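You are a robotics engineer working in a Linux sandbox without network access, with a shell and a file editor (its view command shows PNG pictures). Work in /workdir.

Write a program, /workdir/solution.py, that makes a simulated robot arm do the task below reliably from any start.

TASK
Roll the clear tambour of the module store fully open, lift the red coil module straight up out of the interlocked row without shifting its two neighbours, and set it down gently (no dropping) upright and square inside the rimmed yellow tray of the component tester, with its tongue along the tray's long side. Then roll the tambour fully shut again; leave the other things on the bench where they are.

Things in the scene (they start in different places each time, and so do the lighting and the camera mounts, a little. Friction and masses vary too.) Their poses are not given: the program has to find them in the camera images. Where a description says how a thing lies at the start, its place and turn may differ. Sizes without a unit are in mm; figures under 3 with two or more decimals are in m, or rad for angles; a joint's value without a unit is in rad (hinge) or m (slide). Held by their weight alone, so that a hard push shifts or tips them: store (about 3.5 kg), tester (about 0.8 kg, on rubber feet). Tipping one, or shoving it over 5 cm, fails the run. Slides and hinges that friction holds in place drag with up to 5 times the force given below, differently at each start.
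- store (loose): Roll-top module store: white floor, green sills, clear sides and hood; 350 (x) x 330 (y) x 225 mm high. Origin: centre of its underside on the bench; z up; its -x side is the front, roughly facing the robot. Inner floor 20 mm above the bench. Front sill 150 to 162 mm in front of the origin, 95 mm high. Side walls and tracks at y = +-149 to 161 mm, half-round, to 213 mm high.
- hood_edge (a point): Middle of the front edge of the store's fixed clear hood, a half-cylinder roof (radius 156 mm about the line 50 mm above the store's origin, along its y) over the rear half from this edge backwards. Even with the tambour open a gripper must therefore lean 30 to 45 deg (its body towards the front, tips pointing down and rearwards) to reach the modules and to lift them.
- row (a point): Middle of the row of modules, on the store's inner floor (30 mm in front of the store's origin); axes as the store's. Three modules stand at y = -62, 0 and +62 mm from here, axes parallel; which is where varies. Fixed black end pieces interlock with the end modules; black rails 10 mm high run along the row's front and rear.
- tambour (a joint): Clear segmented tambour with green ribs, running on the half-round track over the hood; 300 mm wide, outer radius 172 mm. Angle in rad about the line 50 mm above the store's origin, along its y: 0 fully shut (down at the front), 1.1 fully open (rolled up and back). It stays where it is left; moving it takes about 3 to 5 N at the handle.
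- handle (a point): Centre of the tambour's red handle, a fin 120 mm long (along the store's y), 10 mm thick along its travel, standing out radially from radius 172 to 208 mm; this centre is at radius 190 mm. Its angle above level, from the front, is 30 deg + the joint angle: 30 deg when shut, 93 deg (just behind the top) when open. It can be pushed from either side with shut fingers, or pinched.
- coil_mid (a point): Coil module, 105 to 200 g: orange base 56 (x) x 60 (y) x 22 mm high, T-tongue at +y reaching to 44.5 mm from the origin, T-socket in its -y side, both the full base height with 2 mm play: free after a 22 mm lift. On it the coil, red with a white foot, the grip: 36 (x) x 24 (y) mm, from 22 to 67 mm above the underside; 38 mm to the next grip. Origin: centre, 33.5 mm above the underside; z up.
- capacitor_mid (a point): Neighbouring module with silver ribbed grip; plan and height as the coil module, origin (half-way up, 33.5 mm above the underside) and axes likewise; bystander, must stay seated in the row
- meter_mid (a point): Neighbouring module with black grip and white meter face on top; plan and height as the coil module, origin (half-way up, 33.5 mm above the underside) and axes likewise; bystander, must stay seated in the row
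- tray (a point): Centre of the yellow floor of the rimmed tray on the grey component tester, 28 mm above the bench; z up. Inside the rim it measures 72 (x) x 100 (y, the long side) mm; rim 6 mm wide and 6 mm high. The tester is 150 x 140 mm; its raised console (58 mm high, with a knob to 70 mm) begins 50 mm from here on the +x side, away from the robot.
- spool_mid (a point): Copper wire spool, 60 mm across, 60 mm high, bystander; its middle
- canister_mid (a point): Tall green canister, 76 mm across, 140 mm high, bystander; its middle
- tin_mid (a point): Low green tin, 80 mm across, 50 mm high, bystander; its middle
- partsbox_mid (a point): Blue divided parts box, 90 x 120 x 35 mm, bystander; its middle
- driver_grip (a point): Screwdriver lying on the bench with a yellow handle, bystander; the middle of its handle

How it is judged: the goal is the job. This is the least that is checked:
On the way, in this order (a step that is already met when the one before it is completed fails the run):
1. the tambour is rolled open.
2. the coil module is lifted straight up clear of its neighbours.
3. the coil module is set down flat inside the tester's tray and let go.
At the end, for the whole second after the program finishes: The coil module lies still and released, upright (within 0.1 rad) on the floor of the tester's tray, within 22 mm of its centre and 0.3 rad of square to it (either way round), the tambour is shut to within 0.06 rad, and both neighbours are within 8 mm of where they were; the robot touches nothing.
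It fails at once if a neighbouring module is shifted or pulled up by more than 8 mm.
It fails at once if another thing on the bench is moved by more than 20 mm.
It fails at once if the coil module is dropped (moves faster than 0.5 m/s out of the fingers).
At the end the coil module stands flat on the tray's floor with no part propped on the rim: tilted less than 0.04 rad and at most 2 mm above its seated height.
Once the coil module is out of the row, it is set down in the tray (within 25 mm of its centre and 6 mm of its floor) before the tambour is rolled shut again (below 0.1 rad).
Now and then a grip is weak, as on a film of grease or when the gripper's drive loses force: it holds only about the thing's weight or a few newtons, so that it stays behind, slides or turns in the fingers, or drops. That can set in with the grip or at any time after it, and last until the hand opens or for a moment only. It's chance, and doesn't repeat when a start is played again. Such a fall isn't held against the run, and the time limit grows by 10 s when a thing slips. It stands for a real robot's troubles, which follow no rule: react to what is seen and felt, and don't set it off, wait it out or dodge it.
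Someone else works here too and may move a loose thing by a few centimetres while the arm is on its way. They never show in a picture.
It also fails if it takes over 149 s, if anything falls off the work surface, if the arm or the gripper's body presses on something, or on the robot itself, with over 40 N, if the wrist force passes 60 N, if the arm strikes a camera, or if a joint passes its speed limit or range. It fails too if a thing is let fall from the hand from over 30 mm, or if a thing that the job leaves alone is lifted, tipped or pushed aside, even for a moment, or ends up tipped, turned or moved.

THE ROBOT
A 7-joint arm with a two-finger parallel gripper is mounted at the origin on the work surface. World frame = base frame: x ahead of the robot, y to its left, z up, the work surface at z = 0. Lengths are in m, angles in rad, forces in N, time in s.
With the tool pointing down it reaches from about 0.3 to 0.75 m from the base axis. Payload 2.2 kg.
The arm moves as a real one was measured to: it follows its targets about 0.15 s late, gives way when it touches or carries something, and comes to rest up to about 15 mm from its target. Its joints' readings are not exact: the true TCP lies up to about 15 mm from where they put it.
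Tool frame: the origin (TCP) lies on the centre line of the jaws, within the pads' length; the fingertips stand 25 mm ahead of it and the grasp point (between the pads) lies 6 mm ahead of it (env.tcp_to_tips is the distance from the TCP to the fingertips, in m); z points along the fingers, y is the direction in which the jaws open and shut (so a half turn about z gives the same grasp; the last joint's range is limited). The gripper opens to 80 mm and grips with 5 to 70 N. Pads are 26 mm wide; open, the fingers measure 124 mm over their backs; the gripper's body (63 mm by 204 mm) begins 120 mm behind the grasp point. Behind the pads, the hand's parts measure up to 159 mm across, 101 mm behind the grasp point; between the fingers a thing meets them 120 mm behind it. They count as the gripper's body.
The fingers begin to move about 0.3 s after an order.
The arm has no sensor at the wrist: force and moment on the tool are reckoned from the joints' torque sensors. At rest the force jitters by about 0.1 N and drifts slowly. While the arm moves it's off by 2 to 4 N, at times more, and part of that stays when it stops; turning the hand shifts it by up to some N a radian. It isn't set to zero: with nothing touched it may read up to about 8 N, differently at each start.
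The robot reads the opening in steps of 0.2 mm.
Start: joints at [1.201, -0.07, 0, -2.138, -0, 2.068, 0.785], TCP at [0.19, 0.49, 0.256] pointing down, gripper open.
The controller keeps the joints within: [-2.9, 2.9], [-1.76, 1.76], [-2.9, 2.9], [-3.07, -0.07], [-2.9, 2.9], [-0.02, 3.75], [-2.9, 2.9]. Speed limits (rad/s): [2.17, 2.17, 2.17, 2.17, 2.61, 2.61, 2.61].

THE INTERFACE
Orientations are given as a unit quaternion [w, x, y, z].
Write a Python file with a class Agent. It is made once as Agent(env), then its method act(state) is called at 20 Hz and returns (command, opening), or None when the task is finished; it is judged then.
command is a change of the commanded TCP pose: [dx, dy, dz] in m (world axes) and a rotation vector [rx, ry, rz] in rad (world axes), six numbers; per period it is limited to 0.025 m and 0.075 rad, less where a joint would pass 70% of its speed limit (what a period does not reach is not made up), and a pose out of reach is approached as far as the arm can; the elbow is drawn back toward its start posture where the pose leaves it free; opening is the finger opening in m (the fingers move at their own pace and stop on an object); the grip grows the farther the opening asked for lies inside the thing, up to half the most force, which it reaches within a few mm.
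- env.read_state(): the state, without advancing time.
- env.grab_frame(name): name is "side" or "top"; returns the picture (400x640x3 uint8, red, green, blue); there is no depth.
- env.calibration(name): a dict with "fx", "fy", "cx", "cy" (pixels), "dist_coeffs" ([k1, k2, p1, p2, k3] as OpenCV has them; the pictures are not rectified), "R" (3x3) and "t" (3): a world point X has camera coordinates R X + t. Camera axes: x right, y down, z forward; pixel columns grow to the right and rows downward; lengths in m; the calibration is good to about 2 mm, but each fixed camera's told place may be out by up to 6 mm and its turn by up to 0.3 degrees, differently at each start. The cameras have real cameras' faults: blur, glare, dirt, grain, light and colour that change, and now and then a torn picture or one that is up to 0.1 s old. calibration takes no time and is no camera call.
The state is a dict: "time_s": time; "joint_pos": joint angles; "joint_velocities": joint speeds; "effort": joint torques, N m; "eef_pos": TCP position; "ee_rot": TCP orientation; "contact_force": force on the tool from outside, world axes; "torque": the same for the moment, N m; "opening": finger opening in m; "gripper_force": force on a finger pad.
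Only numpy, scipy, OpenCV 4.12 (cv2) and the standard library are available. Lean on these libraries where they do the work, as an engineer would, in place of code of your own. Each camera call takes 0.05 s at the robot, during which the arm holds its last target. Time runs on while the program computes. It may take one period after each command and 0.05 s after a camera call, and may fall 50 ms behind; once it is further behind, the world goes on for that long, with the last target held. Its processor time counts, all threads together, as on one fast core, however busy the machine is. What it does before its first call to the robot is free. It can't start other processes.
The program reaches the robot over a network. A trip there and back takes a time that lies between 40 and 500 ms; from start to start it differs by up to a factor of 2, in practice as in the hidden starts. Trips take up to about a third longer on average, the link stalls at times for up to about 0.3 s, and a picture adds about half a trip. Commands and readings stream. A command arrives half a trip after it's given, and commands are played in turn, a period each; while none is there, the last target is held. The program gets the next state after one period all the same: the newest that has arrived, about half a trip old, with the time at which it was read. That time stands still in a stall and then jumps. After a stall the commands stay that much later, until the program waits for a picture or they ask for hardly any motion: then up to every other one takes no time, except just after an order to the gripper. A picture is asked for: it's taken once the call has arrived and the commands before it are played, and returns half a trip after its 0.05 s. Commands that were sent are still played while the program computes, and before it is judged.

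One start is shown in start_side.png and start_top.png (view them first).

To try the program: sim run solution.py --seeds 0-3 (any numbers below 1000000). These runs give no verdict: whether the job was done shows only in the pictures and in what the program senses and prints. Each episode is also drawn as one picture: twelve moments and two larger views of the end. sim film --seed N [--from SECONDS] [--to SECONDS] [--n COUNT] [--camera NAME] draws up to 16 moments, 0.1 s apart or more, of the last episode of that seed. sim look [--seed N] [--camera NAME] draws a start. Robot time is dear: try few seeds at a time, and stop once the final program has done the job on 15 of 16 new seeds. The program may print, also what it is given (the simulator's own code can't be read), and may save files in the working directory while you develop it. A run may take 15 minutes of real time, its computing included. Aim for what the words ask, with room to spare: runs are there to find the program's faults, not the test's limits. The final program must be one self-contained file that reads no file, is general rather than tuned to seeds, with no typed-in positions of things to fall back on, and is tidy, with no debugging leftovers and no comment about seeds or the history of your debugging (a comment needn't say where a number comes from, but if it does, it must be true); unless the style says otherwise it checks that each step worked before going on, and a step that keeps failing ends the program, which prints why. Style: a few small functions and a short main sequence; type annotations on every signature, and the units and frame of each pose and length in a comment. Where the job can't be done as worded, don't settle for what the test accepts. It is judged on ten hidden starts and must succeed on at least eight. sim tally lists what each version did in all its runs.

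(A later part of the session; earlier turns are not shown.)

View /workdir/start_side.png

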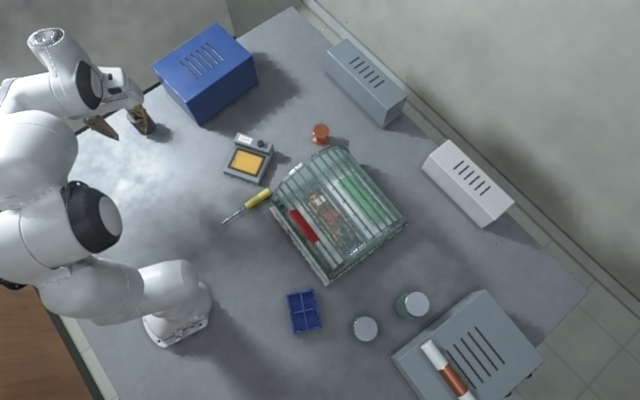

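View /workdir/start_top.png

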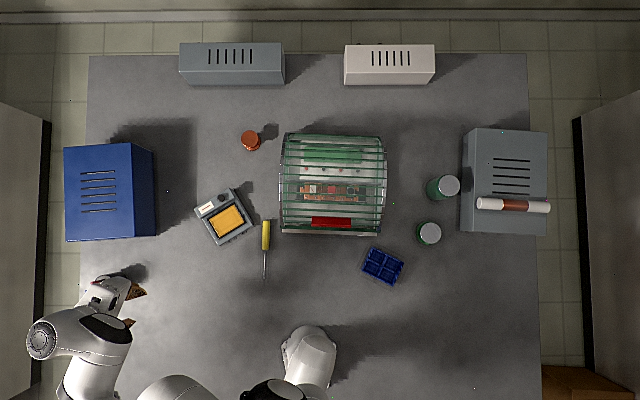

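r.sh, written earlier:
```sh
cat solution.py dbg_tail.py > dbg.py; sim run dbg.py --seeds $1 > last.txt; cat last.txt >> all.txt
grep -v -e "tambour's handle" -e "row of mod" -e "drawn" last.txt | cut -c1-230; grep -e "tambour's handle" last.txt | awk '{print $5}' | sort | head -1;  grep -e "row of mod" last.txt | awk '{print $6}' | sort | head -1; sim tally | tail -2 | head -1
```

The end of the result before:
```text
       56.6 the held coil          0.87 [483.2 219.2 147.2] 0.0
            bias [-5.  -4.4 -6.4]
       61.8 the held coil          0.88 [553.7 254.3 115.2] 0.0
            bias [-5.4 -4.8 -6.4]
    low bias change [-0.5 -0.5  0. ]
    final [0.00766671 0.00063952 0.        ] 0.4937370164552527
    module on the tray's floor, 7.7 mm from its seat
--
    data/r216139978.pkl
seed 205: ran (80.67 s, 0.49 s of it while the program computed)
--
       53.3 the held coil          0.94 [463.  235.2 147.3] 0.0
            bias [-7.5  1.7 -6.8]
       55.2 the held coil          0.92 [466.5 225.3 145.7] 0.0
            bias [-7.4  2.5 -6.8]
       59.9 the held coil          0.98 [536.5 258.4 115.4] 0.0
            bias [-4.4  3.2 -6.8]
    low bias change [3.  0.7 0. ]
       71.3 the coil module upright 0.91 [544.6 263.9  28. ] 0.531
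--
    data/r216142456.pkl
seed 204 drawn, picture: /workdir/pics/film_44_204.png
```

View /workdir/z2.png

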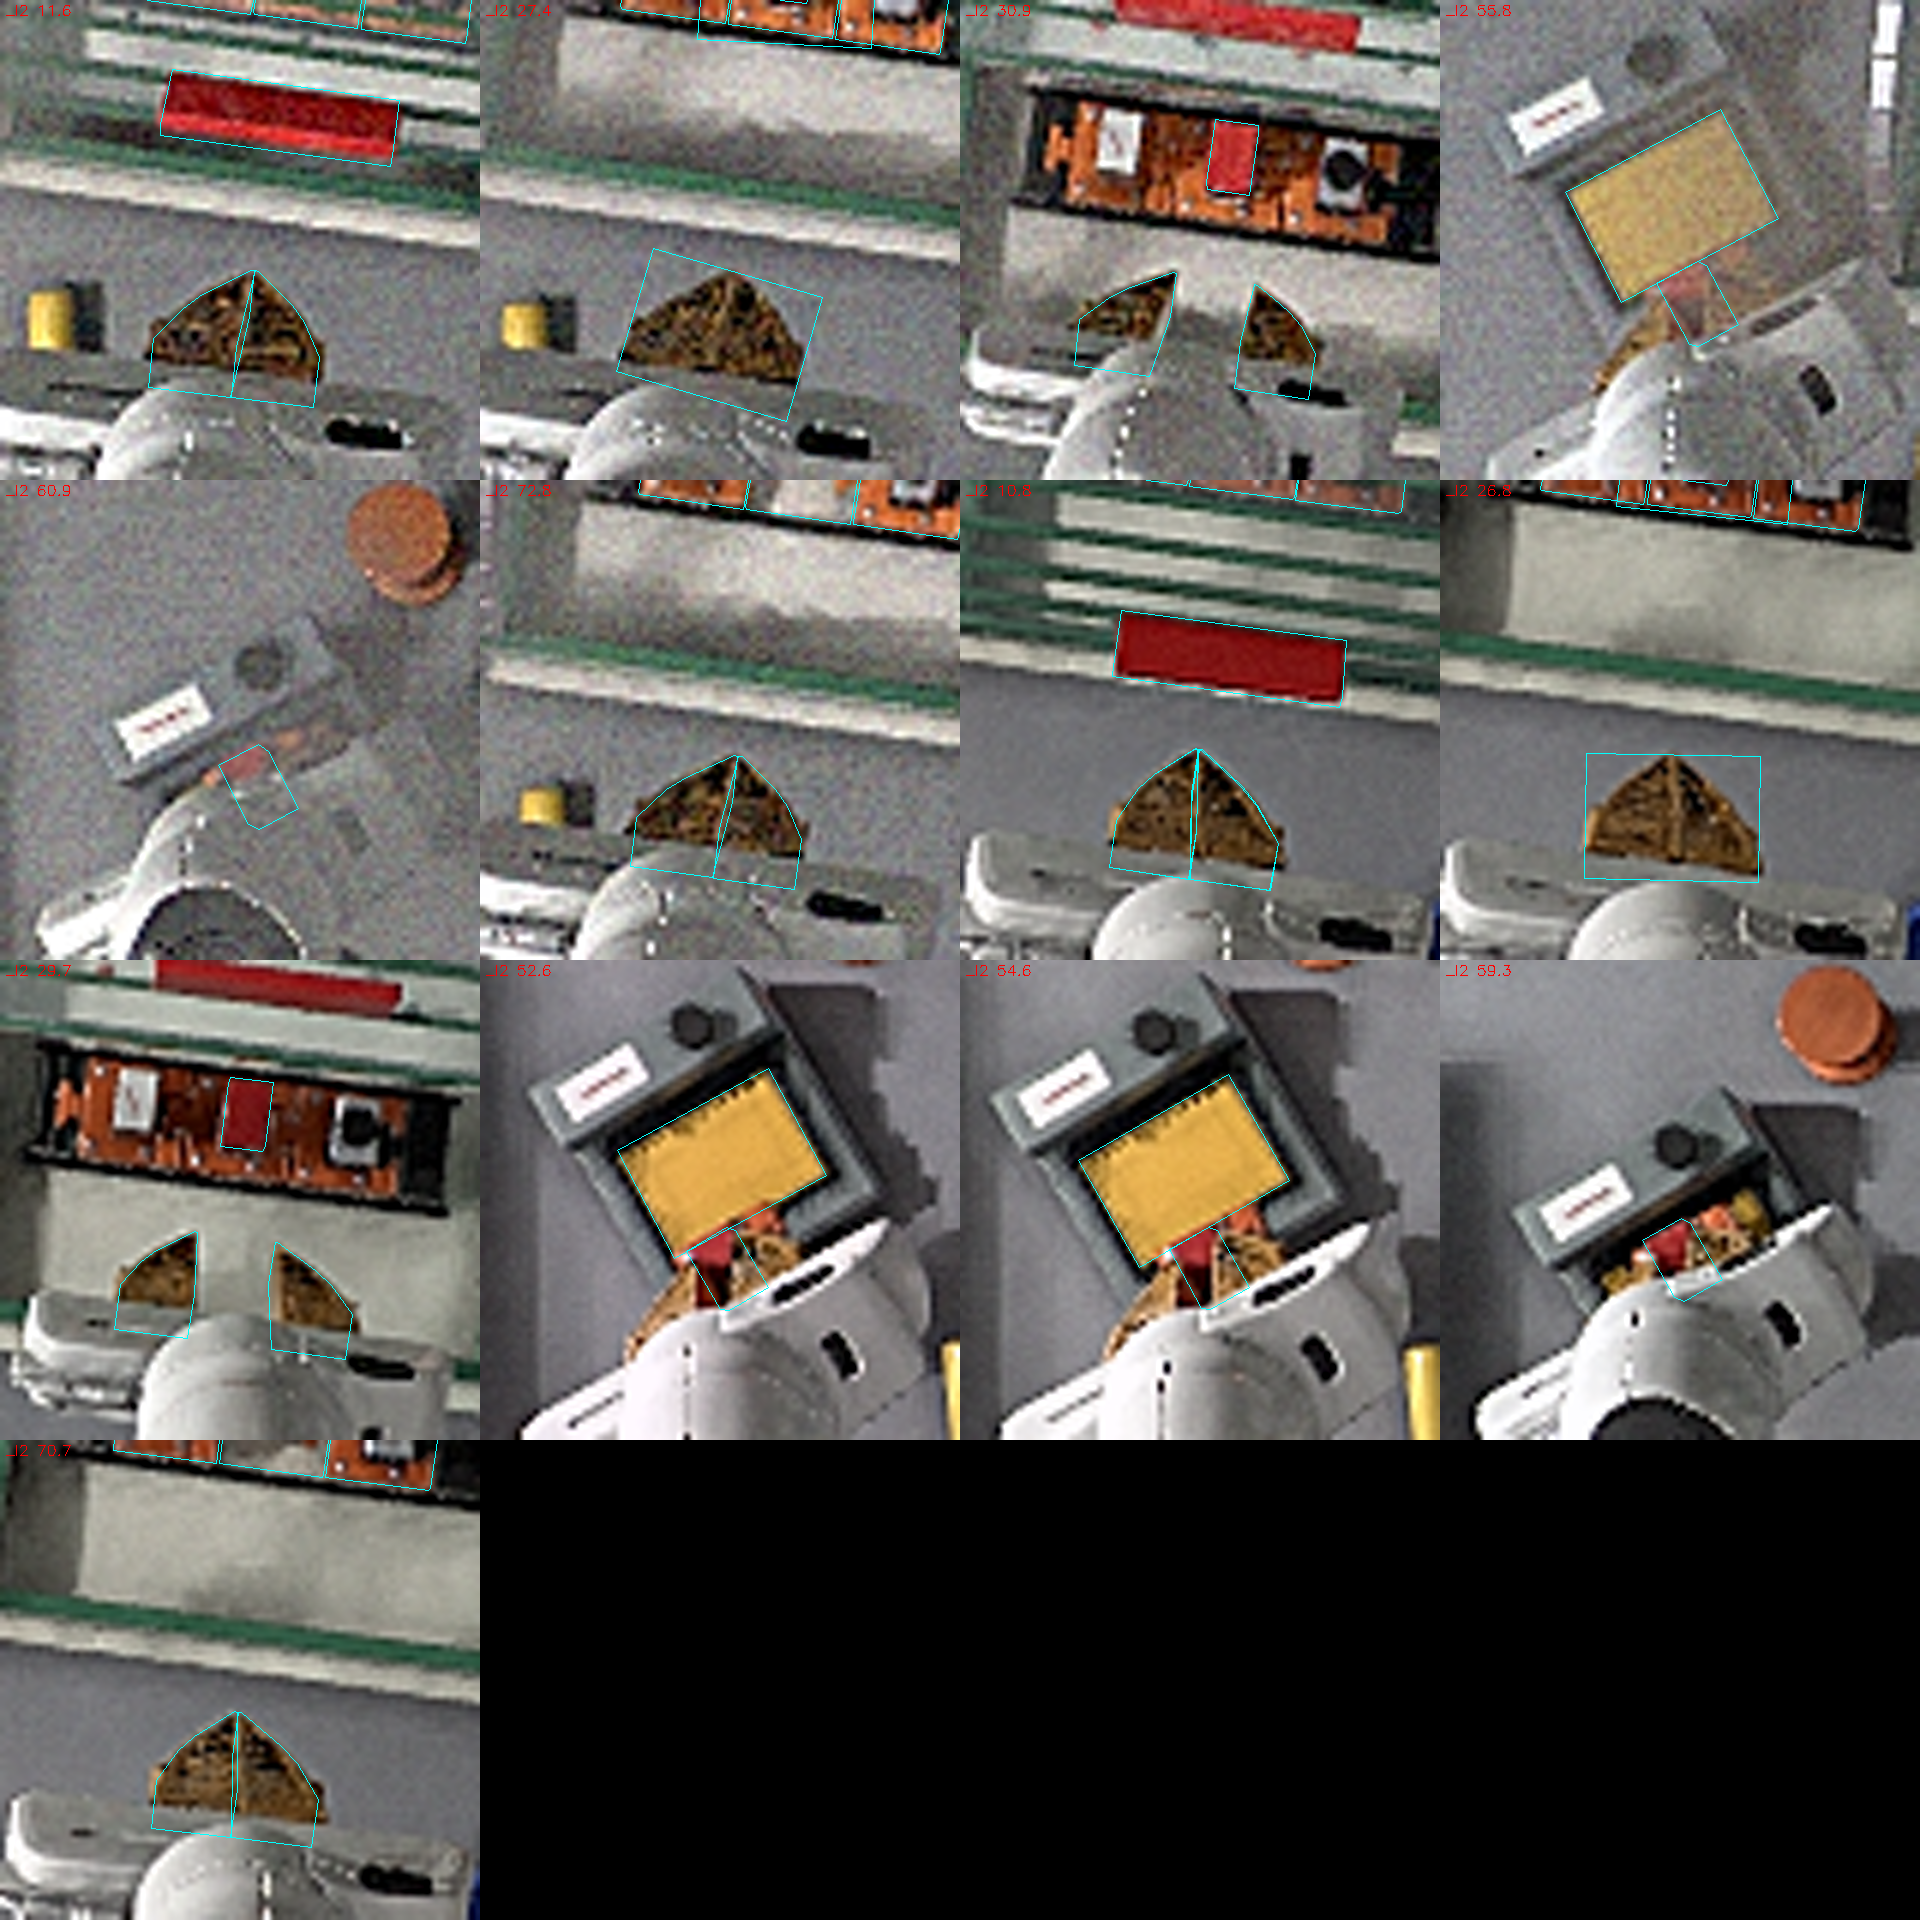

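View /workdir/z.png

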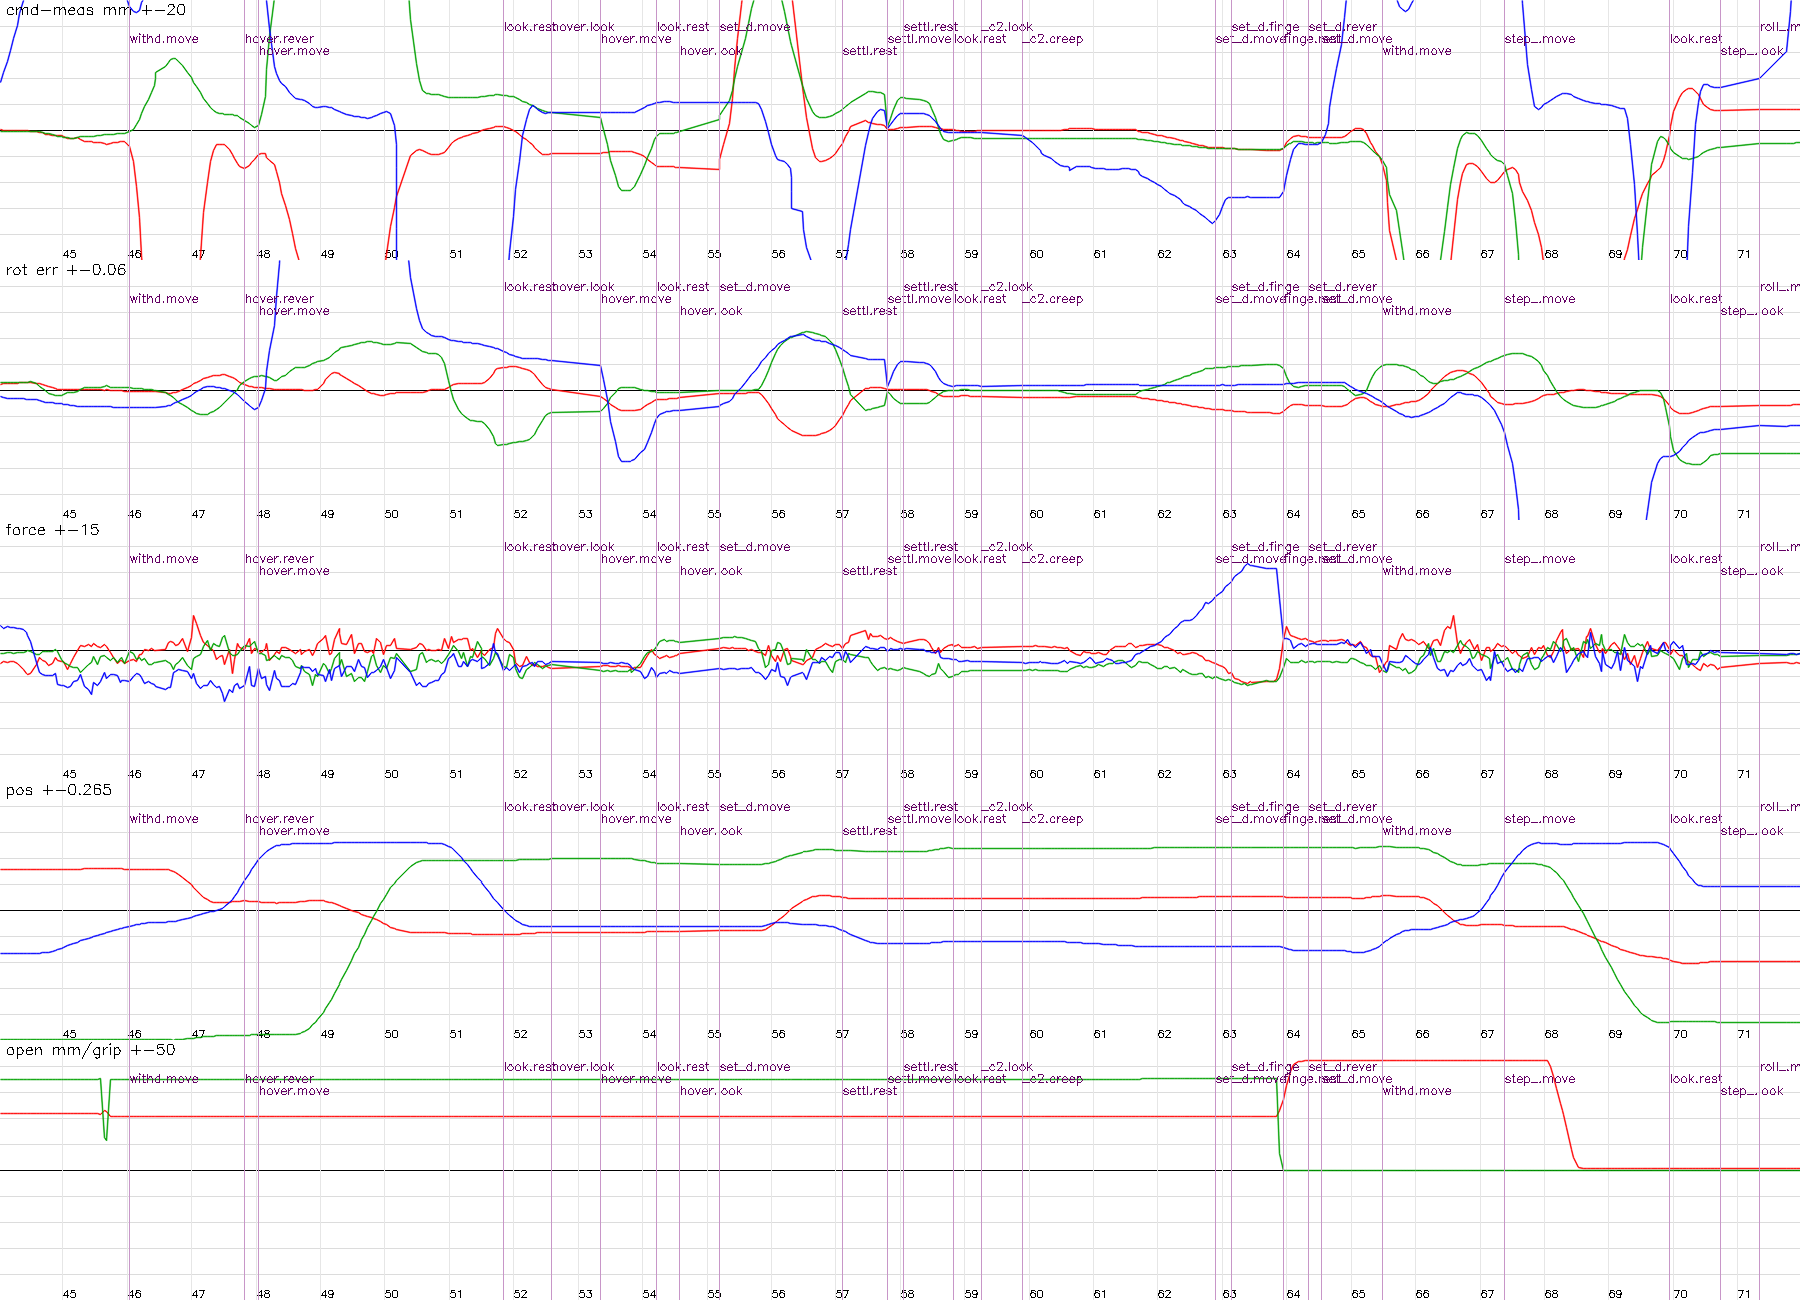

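```bash
cd /workdir && cat -n solution.py
```

```bash
cd /workdir && cat r.sh ends.py; sim tally | tail -40
```

```text
     1	"""Open the module store, move the coil module to the tester's tray, and shut the store.
     2	
     3	Lengths are in m, angles in rad and forces in N. "World" is the robot's base frame as the top
     4	camera sees it: the arm's readings are tied to it on the spot, by sight (x, y) and by touch (z).
     5	"""
     6	from __future__ import annotations
     7	
     8	from collections.abc import Callable, Generator, Iterable, Sequence
     9	from dataclasses import dataclass
    10	from itertools import product
    11	from typing import Any
    12	
    13	import cv2
    14	import numpy as np
    15	from scipy.spatial.transform import Rotation
    16	
    17	Array = np.ndarray
    18	Command = tuple[Array, float]  # change of the TCP pose (m and rad, world axes), opening (m)
    19	Steps = Generator[Command, None, Any]  # an activity that gives one command per period
    20	Colour = Callable[[Array, Array, Array], Array]  # red, green, blue -> how much of a colour
    21	
    22	PERIOD = 0.05  # s
    23	UP = np.array([0.0, 0.0, 1.0])
    24	TRIES = 3
    25	
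    26	# Store frame: origin on the bench under the store's middle, x towards its rear.
    27	AXIS_Z = 0.050  # height of the tambour's axis
    28	TAMBOUR_R, HANDLE_R, HANDLE_TIP_R = 0.172, 0.190, 0.208  # radii about that axis
    29	HANDLE_HALF = 0.005  # half the handle's thickness
    30	SHUT, OPEN = np.radians(30.0), np.radians(30.0) + 1.1  # the handle's angle above level
    31	ROW = np.array([-0.030, 0.0, 0.020])  # middle of the row, on the store's floor
    32	SLOTS = np.outer([-1, 0, 1], [0.0, 0.062, 0.0])  # the modules' places, from the row's middle
    33	
    34	# Module frame: origin under the middle of its base, y towards its tongue.
    35	COIL_TOP, COIL_WIDTH = 0.067, 0.024
    36	GRASP = np.array([-0.007, 0.0, 0.072])  # the TCP; high, so that the hand clears the store's walls
    37	SEAT = np.array([0.0, -0.007, 0.0])  # tray frame: the module's origin when its outline is centred
    38	
    39	TRAY_Z = 0.028  # world height of the tray's floor
    40	CARRY_Z = 0.320  # world height of the TCP at which a held module clears the store
    41	# The hand's lean from the vertical: enough to pass under the open tambour's edge, and little
    42	# enough to keep the arm off the singularity that it meets here when the hand leans 30 deg or more.
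    43	LEAN = np.radians(24.0)
    44	WRIST = np.array([-0.088, 0.0, -0.287])  # tool frame: a point on the sixth joint's axis
    45	WRIST_SLACK = 0.035  # rad that friction holds this joint back by when the arm turns from down to up
    46	TIPS, PAD_HALF = 0.025, 0.012  # tool frame: the fingertips' z, and half their width along x
    47	FIRM = 20.0  # N on a pad; a weaker grip is taken anew
    48	STRADDLE = 0.042  # opening that puts each finger in the middle of the gap beside the coil
    49	
    50	
    51	class StepFailed(Exception):
    52	    """A step of the job could not be done."""
    53	
    54	
    55	@dataclass(frozen=True)
    56	class Frame:
    57	    """An upright frame: its origin (m, world) and its turn about z (rad)."""
    58	
    59	    origin: Array
    60	    yaw: float
    61	
    62	    def at(self, local: Any) -> Array:
    63	        """World position (m) of one or more points given in this frame (m)."""
    64	        return self.origin + self.turned(local)
    65	
    66	    def turned(self, local: Any) -> Array:
    67	        """One or more vectors of this frame, along the world's axes."""
    68	        return Rotation.from_euler("z", self.yaw).apply(local)
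    69	
    70	    def local(self, world: Array) -> Array:
    71	        """Position in this frame (m) of a world point (m)."""
    72	        return Rotation.from_euler("z", -self.yaw).apply(world - self.origin)
    73	
    74	    def hand(self, lean: float) -> Rotation:
    75	        """Tool orientation (world): jaws along y, tips down and leaning (rad) towards +x."""
    76	        return Rotation.from_euler("xyz", [np.pi, -lean, self.yaw])
    77	
    78	
    79	# ---------------------------------------------------------------- shapes and colours
    80	
    81	
    82	def box(x: Sequence[float], y: Sequence[float], z: Sequence[float]) -> Array:
    83	    """Corners of a box, from its bounds (m) along each axis."""
    84	    return np.array(list(product(x, y, z)))
    85	
    86	
    87	def radial(angle: float) -> Array:
    88	    """Unit vector (store frame) from the tambour's axis, `angle` (rad) above the front."""
    89	    return np.array([-np.cos(angle), 0.0, np.sin(angle)])
    90	
    91	
    92	def handle_shape(angle: float) -> Array:
    93	    """Corners (m, store axes) of the handle about its centre, at its `angle` (rad)."""
    94	    fin = box((-0.018, 0.018), (-0.060, 0.060), (-HANDLE_HALF, HANDLE_HALF))
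    95	    return Rotation.from_euler("y", angle).apply(fin)
    96	
    97	
    98	def finger_shapes(opening: float, start: float = 0.0) -> list[Array]:
    99	    """Corners (m, tool frame) of the two wedge fingers, from `start` (m) behind the tips."""
   100	    profile = [(0.0, 0.0015), (0.02, 0.011), (0.04, 0.021), (0.06, 0.028), (0.10, 0.037)]
   101	    return [
   102	        np.vstack([
   103	            box((-PAD_HALF, PAD_HALF), side * (opening / 2 + np.array([0, thick])), [TIPS - back])
   104	            for back, thick in profile if back >= start
   105	        ])
   106	        for side in (-1, 1)
   107	    ]
   108	
   109	
   110	# Corners in m: the module's parts (module frame), the gripper's body and the wrist (tool frame).
   111	COIL = box((-0.018, 0.018), (-0.012, 0.012), (0.045, COIL_TOP))
   112	BASE = box((-0.028, 0.028), (-0.030, 0.030), (0.010, 0.022))
   113	TONGUE = box((-0.010, 0.010), (0.030, 0.0445), (0.010, 0.022))
   114	HAND = [box((-0.036, 0.036), (-0.110, 0.110), (-0.200, -0.105)),
   115	        box((-0.052, 0.052), (-0.052, 0.052), (-0.300, -0.180))]
   116	TRAY = box((-0.036, 0.036), (-0.050, 0.050), [0.0])  # tray frame
   117	
   118	
   119	def red(r: Array, g: Array, b: Array) -> Array:
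   120	    """The handle and the coil, but nothing orange."""
   121	    return (r - g - 2 * np.maximum(g - b, 0)) / (r + 40)
   122	
   123	
   124	def orange(r: Array, g: Array, b: Array) -> Array:
   125	    """The modules' bases, against grey, white, green or black."""
   126	    return np.minimum((r - b) / (r + 40), 0.35)
   127	
   128	
   129	def rust(r: Array, g: Array, b: Array) -> Array:
   130	    """The whole coil module, orange and red, but not the yellow tray."""
   131	    return np.minimum((r - g - 0.4 * np.abs(g - b)) / (r + 40), 0.2)
   132	
   133	
   134	def amber(r: Array, g: Array, b: Array) -> Array:
   135	    """The fingers, which glare can turn almost grey, but nothing red or lemon yellow."""
   136	    return np.minimum(2 * np.minimum(r - g - 0.1 * (g - b), g - b) / (r + 40), 0.18)
   137	
   138	
   139	def yellow(r: Array, g: Array, b: Array) -> Array:
   140	    """The tray's floor."""
   141	    return np.minimum((np.minimum(r, g) - b) / (g + 40), 0.25)
   142	
   143	
   144	# ---------------------------------------------------------------- seeing
   145	
   146	
   147	def peak(values: Array, index: int) -> float:
   148	    """Position of the maximum at `index`, refined by a parabola through its neighbours."""
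   149	    if not 0 < index < len(values) - 1:
   150	        return float(index)
   151	    before, best, after = values[index - 1:index + 2]
   152	    return index + 0.5 * (before - after) / min(before - 2 * best + after, -1e-9)
   153	
   154	
   155	class Camera:
   156	    """The top camera: finds coloured shapes of known size and height in its latest picture."""
   157	
   158	    CELL = 0.0015  # m per pixel of a plan view
   159	
   160	    def __init__(self, env: Any) -> None:
   161	        self.env = env
   162	        cal = env.calibration("top")
   163	        self.matrix = np.array([[cal["fx"], 0, cal["cx"]], [0, cal["fy"], cal["cy"]], [0, 0, 1]])
   164	        self.distortion = np.asarray(cal["dist_coeffs"])
   165	        self.rotation, self.shift = np.asarray(cal["R"]), np.asarray(cal["t"])
   166	        self.place = -self.rotation.T @ self.shift  # m, world
   167	        self.picture = np.zeros(0)
   168	
   169	    def look(self) -> None:
   170	        """Take a picture, and balance its colours on the grey bench."""
   171	        picture = self.env.grab_frame("top").astype(np.float32)
   172	        grey = np.median(picture[80:320:4, 160:480:4].reshape(-1, 3), axis=0)
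   173	        self.picture = picture * (grey.mean() / grey)
   174	
   175	    def plan(self, colour: Colour, centre: Frame, half: Array) -> Array:
   176	        """A colour on the level plane through `centre`, `half` cells to each side along x, y."""
   177	        corner = centre.at([*(-half * self.CELL), 0])
   178	        axes = centre.turned(np.eye(3)[:2]).T * self.CELL
   179	        to_camera = np.c_[self.rotation @ axes, self.rotation @ corner + self.shift]
   180	        maps = cv2.initUndistortRectifyMap(
   181	            self.matrix, self.distortion, np.linalg.inv(to_camera), np.eye(3),
   182	            tuple((2 * half + 1).tolist()), cv2.CV_32FC1)
   183	        view = cv2.GaussianBlur(cv2.remap(self.picture, *maps, cv2.INTER_LINEAR), (0, 0), 0.8)
   184	        return np.maximum(colour(*cv2.split(view)), 0)
   185	
   186	    def cells(self, points: Array, centre: Frame) -> Array:
   187	        """Where world points (m) appear in a plan view, in cells from its `centre`."""
   188	        rays = points - self.place
   189	        hits = self.place + rays * (centre.origin[2] - self.place[2]) / rays[:, 2:]
   190	        return centre.local(hits)[:, :2] / self.CELL
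   191	
   192	    def draw(self, shapes: Iterable[Array], centre: Frame, half: Array) -> Array:
   193	        """Plan view of convex shapes (corners in m, world): 1 inside them, 0 outside."""
   194	        canvas = np.zeros(2 * half[::-1] + 1, np.uint8)
   195	        for shape in shapes:
   196	            hull = cv2.convexHull(np.rint((self.cells(shape, centre) + half) * 16).astype(np.int32))
   197	            cv2.fillConvexPoly(canvas, hull, 255, cv2.LINE_AA, 4)
   198	        return canvas.astype(np.float32) / 255
   199	
   200	    def blobs(self, colour: Colour, z: float) -> list[Frame]:
   201	        """Largest patches of a colour within reach, taken at height z; y is their long side."""
   202	        area, half = Frame(np.array([0.55, 0.0, z]), 0.0), np.array([220, 340])
   203	        view = cv2.GaussianBlur(self.plan(colour, area, half), (0, 0), 2)
   204	        outlines, _ = cv2.findContours(
   205	            (view > 0.3 * view.max()).astype(np.uint8), cv2.RETR_EXTERNAL, cv2.CHAIN_APPROX_SIMPLE)
   206	        found = []
   207	        for outline in sorted(outlines, key=cv2.contourArea, reverse=True)[:3]:
   208	            middle, (along, across), degrees = cv2.minAreaRect(outline)
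   209	            yaw = np.radians((degrees + 90 * (along > across) + 90) % 180 - 90)
   210	            found.append(Frame(area.at([*((middle - half) * self.CELL), 0]), yaw))
   211	        return found
   212	
   213	    def match(self, colour: Colour, guess: Frame, shapes: Sequence[Array],
   214	              reach: float | tuple[float, float], turn: float = 0.0, covers: Sequence[Array] = (),
   215	              unknown: Sequence[Array] = ()) -> tuple[Frame, float]:
   216	        """Best pose (world) of coloured shapes, and its correlation with the picture.
   217	
   218	        The search spans `reach` (m) and `turn` (rad) about `guess`. The shapes, the `covers`
   219	        that hide them and the `unknown` parts that are left out are in m, in the sought frame.
   220	        """
   221	        extent = np.abs(self.cells(guess.at(np.vstack(shapes)), guess)).max(axis=0)
   222	        half = (extent + np.sin(turn) * extent[::-1]).astype(int) + 10
   223	        span = (np.asarray(reach) / self.CELL).astype(int)
   224	        view = self.plan(colour, guess, half + span)
   225	        turns = np.linspace(-turn, turn, 2 * int(np.ceil(turn / 0.04)) + 1)
   226	        fits = []
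   227	        for yaw in guess.yaw + turns:
   228	            shown, covered, ignored = (
   229	                self.draw(map(Frame(guess.origin, yaw).at, group), guess, half)
   230	                for group in (shapes, covers, unknown))
   231	            template = cv2.GaussianBlur(shown * (1 - covered), (0, 0), 1.3)
   232	            weight = cv2.dilate(shown, np.ones((13, 13))) * (1 - ignored)
   233	            fit = cv2.matchTemplate(view, template, cv2.TM_CCOEFF_NORMED, mask=weight)
   234	            fits.append(np.where(np.abs(fit) <= 1, fit, 0))
   235	        scores = np.array(fits)
   236	        k, row, col = np.unravel_index(scores.argmax(), scores.shape)
   237	        offset = (np.array([peak(scores[k, row], col), peak(scores[k, :, col], row)]) - span)
   238	        yaw = guess.yaw + np.interp(peak(scores.max(axis=(1, 2)), k), range(len(turns)), turns)
   239	        return Frame(guess.at([*(offset * self.CELL), 0]), yaw), float(scores.max())
   240	
   241	    def find(self, what: str, search: Callable[[], tuple[Any, float]], least: float) -> Any:
   242	        """Result of a search that scores at least `least`, in a new picture if need be."""
   243	        for _ in range(TRIES + 1):
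   244	            result, score = search()
   245	            if score >= least:
   246	                return result
   247	            self.look()
   248	        raise StepFailed(f"cannot see {what} (match {score:.2f})")
   249	
   250	
   251	def best(matches: Iterable[tuple[Any, float]]) -> tuple[Any, float]:
   252	    """The match with the highest score."""
   253	    return max(matches, key=lambda match: match[1], default=(None, 0.0))
   254	
   255	
   256	def see_store(camera: Camera, angle: float) -> tuple[Frame, float]:
   257	    """The store's frame (world) and its handle's angle (rad), which is roughly `angle`."""
   258	    centre = AXIS_Z * UP + HANDLE_R * radial(angle)
   259	    handle = camera.find("the tambour's handle", lambda: best(
   260	        camera.match(red, blob, [handle_shape(angle)], 0.01, 0.08)
   261	        for blob in camera.blobs(red, centre[2])), 0.75)
   262	    bases = [BASE + slot for slot in SLOTS] + [TONGUE + SLOTS[-1]]
   263	    row = camera.find("the row of modules", lambda: camera.match(
   264	        orange, Frame(handle.at(ROW - centre), handle.yaw), bases, (0.05, 0.002),
   265	        unknown=[COIL + slot for slot in SLOTS]), 0.35)
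   266	    store = Frame(row.at(-ROW), handle.yaw)
   267	    # The handle's centre lies where the camera's ray to it meets its circle about the axis.
   268	    angles = np.linspace(SHUT - 0.2, OPEN + 0.2, 500)
   269	    circle = store.at([AXIS_Z * UP + HANDLE_R * radial(a) for a in angles])
   270	    return store, float(angles[np.abs(camera.cells(circle, handle)[:, 0]).argmin()])
   271	
< truncated lines 272-463 >
...thing, leaning as far as reach allows."""
   464	    position = store.at([-0.225, 0.0, 0.235])
   465	    return position, store.hand(np.interp(np.hypot(*position[:2]), [0.32, 0.38], [0.21, LEAN]))
   466	
   467	
   468	def push_position(store: Frame, aim: Rotation, angle: float, side: int) -> Array:
   469	    """TCP (m, world) with the shut fingers on the handle's front (side -1) or rear (+1) face.
   470	
   471	    The fingers' depth on the handle changes on the way, so that their friction takes from the
   472	    sideways push on the store, which slides easily, or presses it down.
   473	    """
   474	    depths = [0.030, 0.015, 0.020] if side < 0 else [0.021, 0.020, 0.012]
   475	    depth = np.interp(angle, [SHUT, 1.2, OPEN], depths)
   476	    face, outwards = store.turned([side * radial(angle + np.pi / 2), radial(angle)])
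   477	    edge = store.at(AXIS_Z * UP) + HANDLE_TIP_R * outwards + HANDLE_HALF * face
   478	    pointing = aim.apply(UP)
   479	    corner = edge + depth * (pointing if pointing @ face > 0 else -outwards)
   480	    return corner + aim.apply([side * PAD_HALF, 0, -TIPS])
   481	
   482	
   483	def push_handle(arm: Arm, store: Frame, start: float, end: float) -> Steps:
   484	    """Push the handle from `start` to its stop at `end` (rad), which is felt for gently."""
   485	    side, aim = (-1 if end > start else 1), arm.aim
   486	    begin = push_position(store, aim, start + side * 0.07, side)
   487	    yield from arm.move(np.r_[begin[:2], max(arm.goal[2], begin[2])])
   488	    yield from arm.move(begin, speed=0.12)
   489	    yield from arm.settle(0.004)
   490	    angle, drag = start + side * 0.07, []
   491	    while side * (angle - end) > 0.012:
   492	        angle -= side * (0.008 if angle > 1.2 else 0.012)  # slowest where the push is level
   493	        yield arm.step(push_position(store, aim, angle, side), aim)
   494	        drag.append(arm.pad_force)
   495	    yield from arm.rest(0.3)
   496	    limit = max(np.median(drag[-20:]), arm.pad_force + 0.3) + 0.5
   497	    onward = store.turned(-side * radial(end + np.pi / 2))
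   498	    stop = yield from arm.creep(0.028 * onward, 0.005, lambda: arm.pad_force > limit)
   499	    yield from arm.move(arm.goal - 0.020 * onward)
   500	    yield from arm.move(arm.goal - aim.apply(0.045 * UP))
   501	    return stop is not None
   502	
   503	
   504	def step_back(arm: Arm, camera: Camera, store: Frame) -> Steps:
   505	    """Stand before the store with shut fingers, and take a picture."""
   506	    position, aim = front_pose(store)
   507	    arm.opening = 0.0
   508	    yield from arm.move(np.r_[position[:2], max(arm.goal[2], position[2])], aim)
   509	    yield from arm.move(position)
   510	    yield from look(arm, camera)
   511	
   512	
   513	def find_bearings(arm: Arm, camera: Camera, store: Frame) -> Steps:
   514	    """Tie the arm's readings to the world, feeling its height on top of the tambour."""
   515	    top = AXIS_Z + TAMBOUR_R
   516	    yield from arm.move(np.r_[arm.goal[:2], top + 0.065])
   517	    yield from arm.move(store.at([-0.01, 0, top + 0.075]), store.hand(LEAN), speed=0.4)
   518	    touched = yield from touch(arm, store.at(top * UP))
   519	    arm.relocate((top - touched[2]) * UP)
   520	    yield from step_back(arm, camera, store)
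   521	    locate_hand(arm, camera)
   522	    # The tambour is round: it is lower where the fingers came down beside its top.
   523	    beside = see_store(camera, SHUT)[0].local(touched + arm.bias)[0]
   524	    arm.relocate(-beside**2 / (2 * TAMBOUR_R) * UP)
   525	
   526	
   527	def roll_tambour(arm: Arm, camera: Camera, start: float, end: float) -> Steps:
   528	    """Roll the tambour from about `start` to `end` (rad) and check it; gives the store."""
   529	    store, angle = see_store(camera, start)
   530	    for _ in range(TRIES):
   531	        locate_hand(arm, camera)
   532	        if end < angle:
   533	            yield from arm.move(arm.goal + 0.075 * UP)
   534	        stop_felt = yield from push_handle(arm, store, angle, end)
   535	        yield from step_back(arm, camera, store)
   536	        store, angle = see_store(camera, end)
   537	        print(f"tambour at {angle - SHUT:.3f} rad")
   538	        short = (end - angle) * np.sign(end - start)
   539	        if short < (0.06 if stop_felt else 0.02):
   540	            return store
   541	    raise StepFailed(f"the tambour stays at {angle - SHUT:.2f} rad")
   542	
   543	
   544	# ---------------------------------------------------------------- the module
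   545	
   546	
   547	def holding(arm: Arm) -> bool:
   548	    """Whether the coil is between the fingers."""
   549	    return abs(arm.state["opening"] - COIL_WIDTH) < 0.005
   550	
   551	
   552	def facing_away(module: Frame) -> Frame:
   553	    """The module's frame (world), turned by half a turn if its x points at the robot."""
   554	    bearing = np.arctan2(module.origin[1], module.origin[0])
   555	    return Frame(module.origin, bearing + (module.yaw - bearing + np.pi / 2) % np.pi - np.pi / 2)
   556	
   557	
   558	def can_reach(store: Frame, module: Frame) -> bool:
   559	    """Whether the hand can get at the module (world) without running into the store."""
   560	    if in_store(store, module.origin):
   561	        return abs(store.local(module.origin)[1]) < 0.085
   562	    sweep = module.at(box((-0.17, -0.03), (-0.10, 0.0, 0.10), [0.0]))  # under the gripper's body
   563	    return not any(in_store(store, point) and store.local(point)[0] > -0.13 for point in sweep)
   564	
   565	
   566	def reach_module(arm: Arm, camera: Camera, module: Frame) -> Steps:
   567	    """Come up to the module from the front; gives its frame (world) as seen and felt there."""
   568	    doorway = module.at([-0.095, 0, 0.130])
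   569	    arm.opening = STRADDLE
   570	    if np.linalg.norm((doorway - arm.goal)[:2]) > 0.15:
   571	        yield from arm.move(np.r_[arm.goal[:2], CARRY_Z])
   572	    yield from arm.move(np.r_[doorway[:2], arm.goal[2]], module.hand(LEAN))
   573	    yield from arm.move(doorway, speed=0.2)
   574	    yield from look(arm, camera)
   575	    locate_hand(arm, camera)
   576	    module = camera.find("the coil", lambda: camera.match(red, module, [COIL], 0.045), 0.65)
   577	    arm.opening = 0.0
   578	    top = yield from touch(arm, module.at(COIL_TOP * UP))
   579	    felt = Frame(np.r_[module.origin[:2], top[2] - COIL_TOP], module.yaw)
   580	    return camera.match(red, felt, [COIL], 0.015)[0]
   581	
   582	
   583	def lift_module(arm: Arm, module: Frame) -> Steps:
   584	    """Straddle the coil of the module (world), grip it and lift it straight up.
   585	
   586	    A grip that is felt to weaken before the module has risen is taken anew.
   587	    """
   588	    grasp = module.at(GRASP)
   589	    arm.opening = STRADDLE
   590	    yield from arm.move(grasp + 0.035 * UP)
   591	    yield from arm.settle(0.003)
   592	    if (yield from arm.move(grasp, speed=0.04, stop=lambda: arm.pad_force > 0.3)):
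   593	        for _ in range(TRIES + 1):
   594	            yield from arm.settle(0.0015)
   595	            yield from arm.fingers(0.0)
   596	            yield from arm.reverse(+1)
   597	            if (yield from arm.move(grasp + 0.075 * UP, speed=0.05, stop=lambda: (
   598	                    arm.pad_force < FIRM and arm.position[2] < grasp[2] + 0.004))):
   599	                return
   600	            print("the grip is weak: gripping again")
   601	            yield from arm.reverse(-1)
   602	            yield from arm.move(grasp, speed=0.05)
   603	            yield from arm.fingers(STRADDLE)
   604	    yield from arm.move(grasp + 0.060 * UP, speed=0.1)
   605	
   606	
   607	def withdraw(arm: Arm) -> Steps:
   608	    """Move the hand forwards, from under the tambour's edge, and up to the carrying height."""
   609	    forwards = arm.aim.apply([-np.cos(LEAN), 0, -np.sin(LEAN)])
   610	    yield from arm.move(arm.goal + 0.070 * forwards + 0.020 * UP, speed=0.2)
   611	    yield from arm.move(np.r_[arm.goal[:2], CARRY_Z], speed=0.25)
   612	
   613	
   614	def locate_held_module(arm: Arm, camera: Camera) -> list[Array]:
   615	    """Correct the arm's x and y by the coil it holds; gives hand and module (m, world)."""
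   616	    to_tool = Frame(np.zeros(3), 0.0).hand(LEAN).inv()
   617	    module = arm.turned(to_tool.apply(shape - GRASP) for shape in (COIL, BASE, TONGUE))
   618	    fingers, hand = arm.turned(finger_shapes(COIL_WIDTH, 0.02)), arm.turned(HAND)
   619	    seen = camera.find("the held coil", lambda: camera.match(
   620	        red, Frame(arm.position, 0.0), module[:1], 0.022, covers=fingers, unknown=hand), 0.6)
   621	    arm.relocate(seen.origin - arm.position)
   622	    return [seen.at(shape) for shape in module + fingers + hand]
   623	
   624	
   625	def hover_at_tray(arm: Arm, camera: Camera, tray: Frame) -> Steps:
   626	    """Bring the held module just before the tray; gives the tray (world) as it is now."""
   627	    lookout = arm.goal
   628	    yield from arm.reverse(-1)
   629	    for _ in range(TRIES + 1):
   630	        short = np.clip(np.hypot(*tray.origin[:2]) - 0.44, 0.04, 0.08)
   631	        hover = tray.at(GRASP + [-short, 0, 0.050])
   632	        yield from arm.move(np.r_[hover[:2], arm.goal[2]], tray.hand(LEAN))
   633	        yield from arm.move(hover, speed=0.2)
   634	        # Far from the camera the wrist would hide the coil, unless the hand leans further.
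   635	        ray = tray.local(hover) - tray.local(camera.place)
   636	        yield from arm.move(hover, tray.hand(max(LEAN, np.arctan2(ray[0], -ray[2]) + 0.27)))
   637	        yield from look(arm, camera)
   638	        if not holding(arm):
   639	            return tray
   640	        hidden = [tray.local(shape) for shape in locate_held_module(arm, camera)]
   641	        seen, score = camera.match(yellow, tray, [TRAY], 0.06, 0.12, unknown=hidden)
   642	        if score < 0.7:
   643	            yield from arm.move(np.r_[arm.goal[:2], CARRY_Z])
   644	            yield from arm.move(lookout)
   645	            yield from look(arm, camera)
   646	            seen = see_tray(camera)
   647	        elif np.linalg.norm(seen.origin - tray.origin) < 0.004 and abs(seen.yaw - tray.yaw) < 0.05:
   648	            return seen
   649	        tray = seen
   650	    raise StepFailed("the tray is never where it was seen")
   651	
   652	
   653	def set_down(arm: Arm, seat: Frame) -> Steps:
   654	    """Lower the held module onto its `seat` (world) until it is felt to stand, and let go.
   655	
   656	    Gives whether it was felt to stand on the tray's floor rather than on its rim.
   657	    """
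   658	    yield from arm.move(seat.at(GRASP + 0.050 * UP), seat.hand(LEAN), speed=0.15)
   659	    yield from arm.move(seat.at(GRASP + 0.015 * UP), speed=0.08)
   660	    yield from arm.settle(0.002)
   661	    unloaded = arm.state["contact_force"][2]
   662	
   663	    def height() -> float:
   664	        """Height (m) of the module's underside over the tray's floor."""
   665	        return seat.local(arm.position)[2] - GRASP[2]
   666	
   667	    def stands() -> bool:
   668	        """Whether it is borne; away from the floor that takes more force than motion can fake."""
   669	        return not holding(arm) or arm.state["contact_force"][2] - unloaded > (
   670	            2.5 if height() < 0.003 else 7.0)
   671	
   672	    if (yield from arm.creep(-0.035 * UP, 0.008, stands)) is None:
   673	        raise StepFailed("the module meets nothing where the tray should be")
   674	    yield from arm.move(arm.goal + 0.004 * UP)
   675	    flat = holding(arm) and height() < 0.0035
   676	    yield from arm.fingers(STRADDLE)
   677	    yield from arm.reverse(+1)
   678	    yield from arm.move(arm.goal + 0.050 * UP, speed=0.1)
   679	    yield from withdraw(arm)
   680	    return flat
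   681	
   682	
   683	def transfer(arm: Arm, camera: Camera, module: Frame, tray: Frame) -> Steps:
   684	    """One try at taking the module to the tray; gives its seat (world) if it was set down flat."""
   685	    grip = yield from reach_module(arm, camera, facing_away(module))
   686	    yield from lift_module(arm, grip)
   687	    yield from withdraw(arm)
   688	    if holding(arm):
   689	        tray = yield from hover_at_tray(arm, camera, tray)
   690	    if not holding(arm):
   691	        print("the module is not in the fingers: looking for it")
   692	        yield from arm.move(np.r_[arm.goal[:2], CARRY_Z])
   693	        return None
   694	    seat = Frame(tray.at(SEAT * np.cos(module.yaw - grip.yaw)), tray.yaw)
   695	    return seat if (yield from set_down(arm, seat)) else None
   696	
   697	
   698	def deliver_module(arm: Arm, camera: Camera, store: Frame) -> Steps:
   699	    """Take the module to the tray, from wherever it is, until it is seen to sit there."""
   700	    tray = see_tray(camera)
   701	    module = see_module(camera, store, tray)
   702	    for _ in range(TRIES):
   703	        if not can_reach(store, facing_away(module)):
   704	            raise StepFailed("the coil module stands too close to the store's wall")
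   705	        seat = yield from transfer(arm, camera, module, tray)
   706	        yield from step_back(arm, camera, store)
   707	        if seat is not None:
   708	            seen, score = camera.match(red, seat, [COIL], 0.012)
   709	            miss = np.abs(seat.local(seen.origin)).max()
   710	            if score > 0.7 and miss < 0.008:
   711	                print(f"module on the tray's floor, {miss * 1000:.1f} mm from its seat")
   712	                return
   713	        module = see_module(camera, store, tray)
   714	        if is_seated(camera, module, tray):
   715	            print("module seen inside the tray's rim")
   716	            return
   717	    raise StepFailed("the coil module is still not seated in the tray")
   718	
   719	
   720	def job(arm: Arm, camera: Camera) -> Steps:
   721	    """The whole task."""
   722	    camera.look()
   723	    store, _ = see_store(camera, SHUT)
   724	    yield from find_bearings(arm, camera, store)
   725	    store = yield from roll_tambour(arm, camera, SHUT, OPEN)
   726	    yield from deliver_module(arm, camera, store)
   727	    yield from roll_tambour(arm, camera, OPEN, SHUT)
   728	    print("done")
   729	
   730	
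   731	class Agent:
   732	    """Plays the job's commands, one per period."""
   733	
   734	    def __init__(self, env: Any) -> None:
   735	        self.arm = Arm(env.read_state())
   736	        self.steps = job(self.arm, Camera(env))
   737	
   738	    def act(self, state: dict[str, Any]) -> Command | None:
   739	        """The next command, or None when the job is done or given up."""
   740	        self.arm.state = state
   741	        try:
   742	            return next(self.steps, None)
   743	        except StepFailed as reason:
   744	            print(f"stopped: {reason}")
   745	            return None
```

```text
cat solution.py dbg_tail.py > dbg.py; sim run dbg.py --seeds $1 > last.txt; cat last.txt >> all.txt
grep -v -e "tambour's handle" -e "row of mod" -e "drawn" last.txt | cut -c1-230; grep -e "tambour's handle" last.txt | awk '{print $5}' | sort | head -1;  grep -e "row of mod" last.txt | awk '{print $6}' | sort | head -1; sim tally | tail -2 | head -1
import cv2,sys,glob,numpy as np,os
T=[]
for s in sys.argv[1:]:
    im=cv2.imread(max(glob.glob('pics/film_*_%s.png'%s),key=os.path.getmtime))[675+90:675+290,80:440]
    im=cv2.resize(im,None,fx=2.6,fy=2.6,interpolation=cv2.INTER_CUBIC);cv2.putText(im,s,(5,25),0,.8,(0,255,255),2);T.append(im)
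cv2.imwrite('z.png',np.vstack([np.hstack(T[i:i+2]) for i in range(0,len(T),2)]))
versions 1-4: 9 runs
version 5, dbg.py: 4 runs, on seeds 39-42; peak wrist force 12 N, highest fall 0 mm, largest shift of a thing to be left alone 0 mm
version 6, dbg.py: 7 runs, on seeds 9-12,37-39; peak wrist force 12 N, highest fall 0 mm, largest shift of a thing to be left alone 9 mm
version 7, dbg.py: 1 runs, on seeds 9; peak wrist force 8 N, highest fall 0 mm, largest shift of a thing to be left alone 2 mm
version 8, dbg.py: 4 runs, on seeds 9-12; peak wrist force 11 N, highest fall 0 mm, largest shift of a thing to be left alone 2 mm
version 9, dbg.py: 4 runs, on seeds 100-103; peak wrist force 12 N, highest fall 0 mm, largest shift of a thing to be left alone 1 mm
version 10, inj_weak.py: 1 runs, on seeds 104; peak wrist force 8 N, highest fall 0 mm, largest shift of a thing to be left alone 0 mm
version 11, inj_drop.py: 1 runs, on seeds 105; peak wrist force 61 N, highest fall 22 mm, largest shift of a thing to be left alone 10 mm
version 12, inj_rim.py: 1 runs, on seeds 106; peak wrist force 11 N, highest fall 0 mm, largest shift of a thing to be left alone 1 mm
version 13, inj_drop.py: 1 runs, on seeds 105; peak wrist force 9 N, highest fall 22 mm, largest shift of a thing to be left alone 1 mm
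version 14, inj_drop2.py: 1 runs, on seeds 107; peak wrist force 11 N, highest fall 28 mm, largest shift of a thing to be left alone 1 mm
version 15, solution.py as it stands: 8 runs, on seeds 200-207; peak wrist force 12 N, highest fall 0 mm, largest shift of a thing to be left alone 2 mm
version 16, dbg.py: 2 runs, on seeds 204-205; peak wrist force 11 N, highest fall 0 mm, largest shift of a thing to be left alone 1 mm
```

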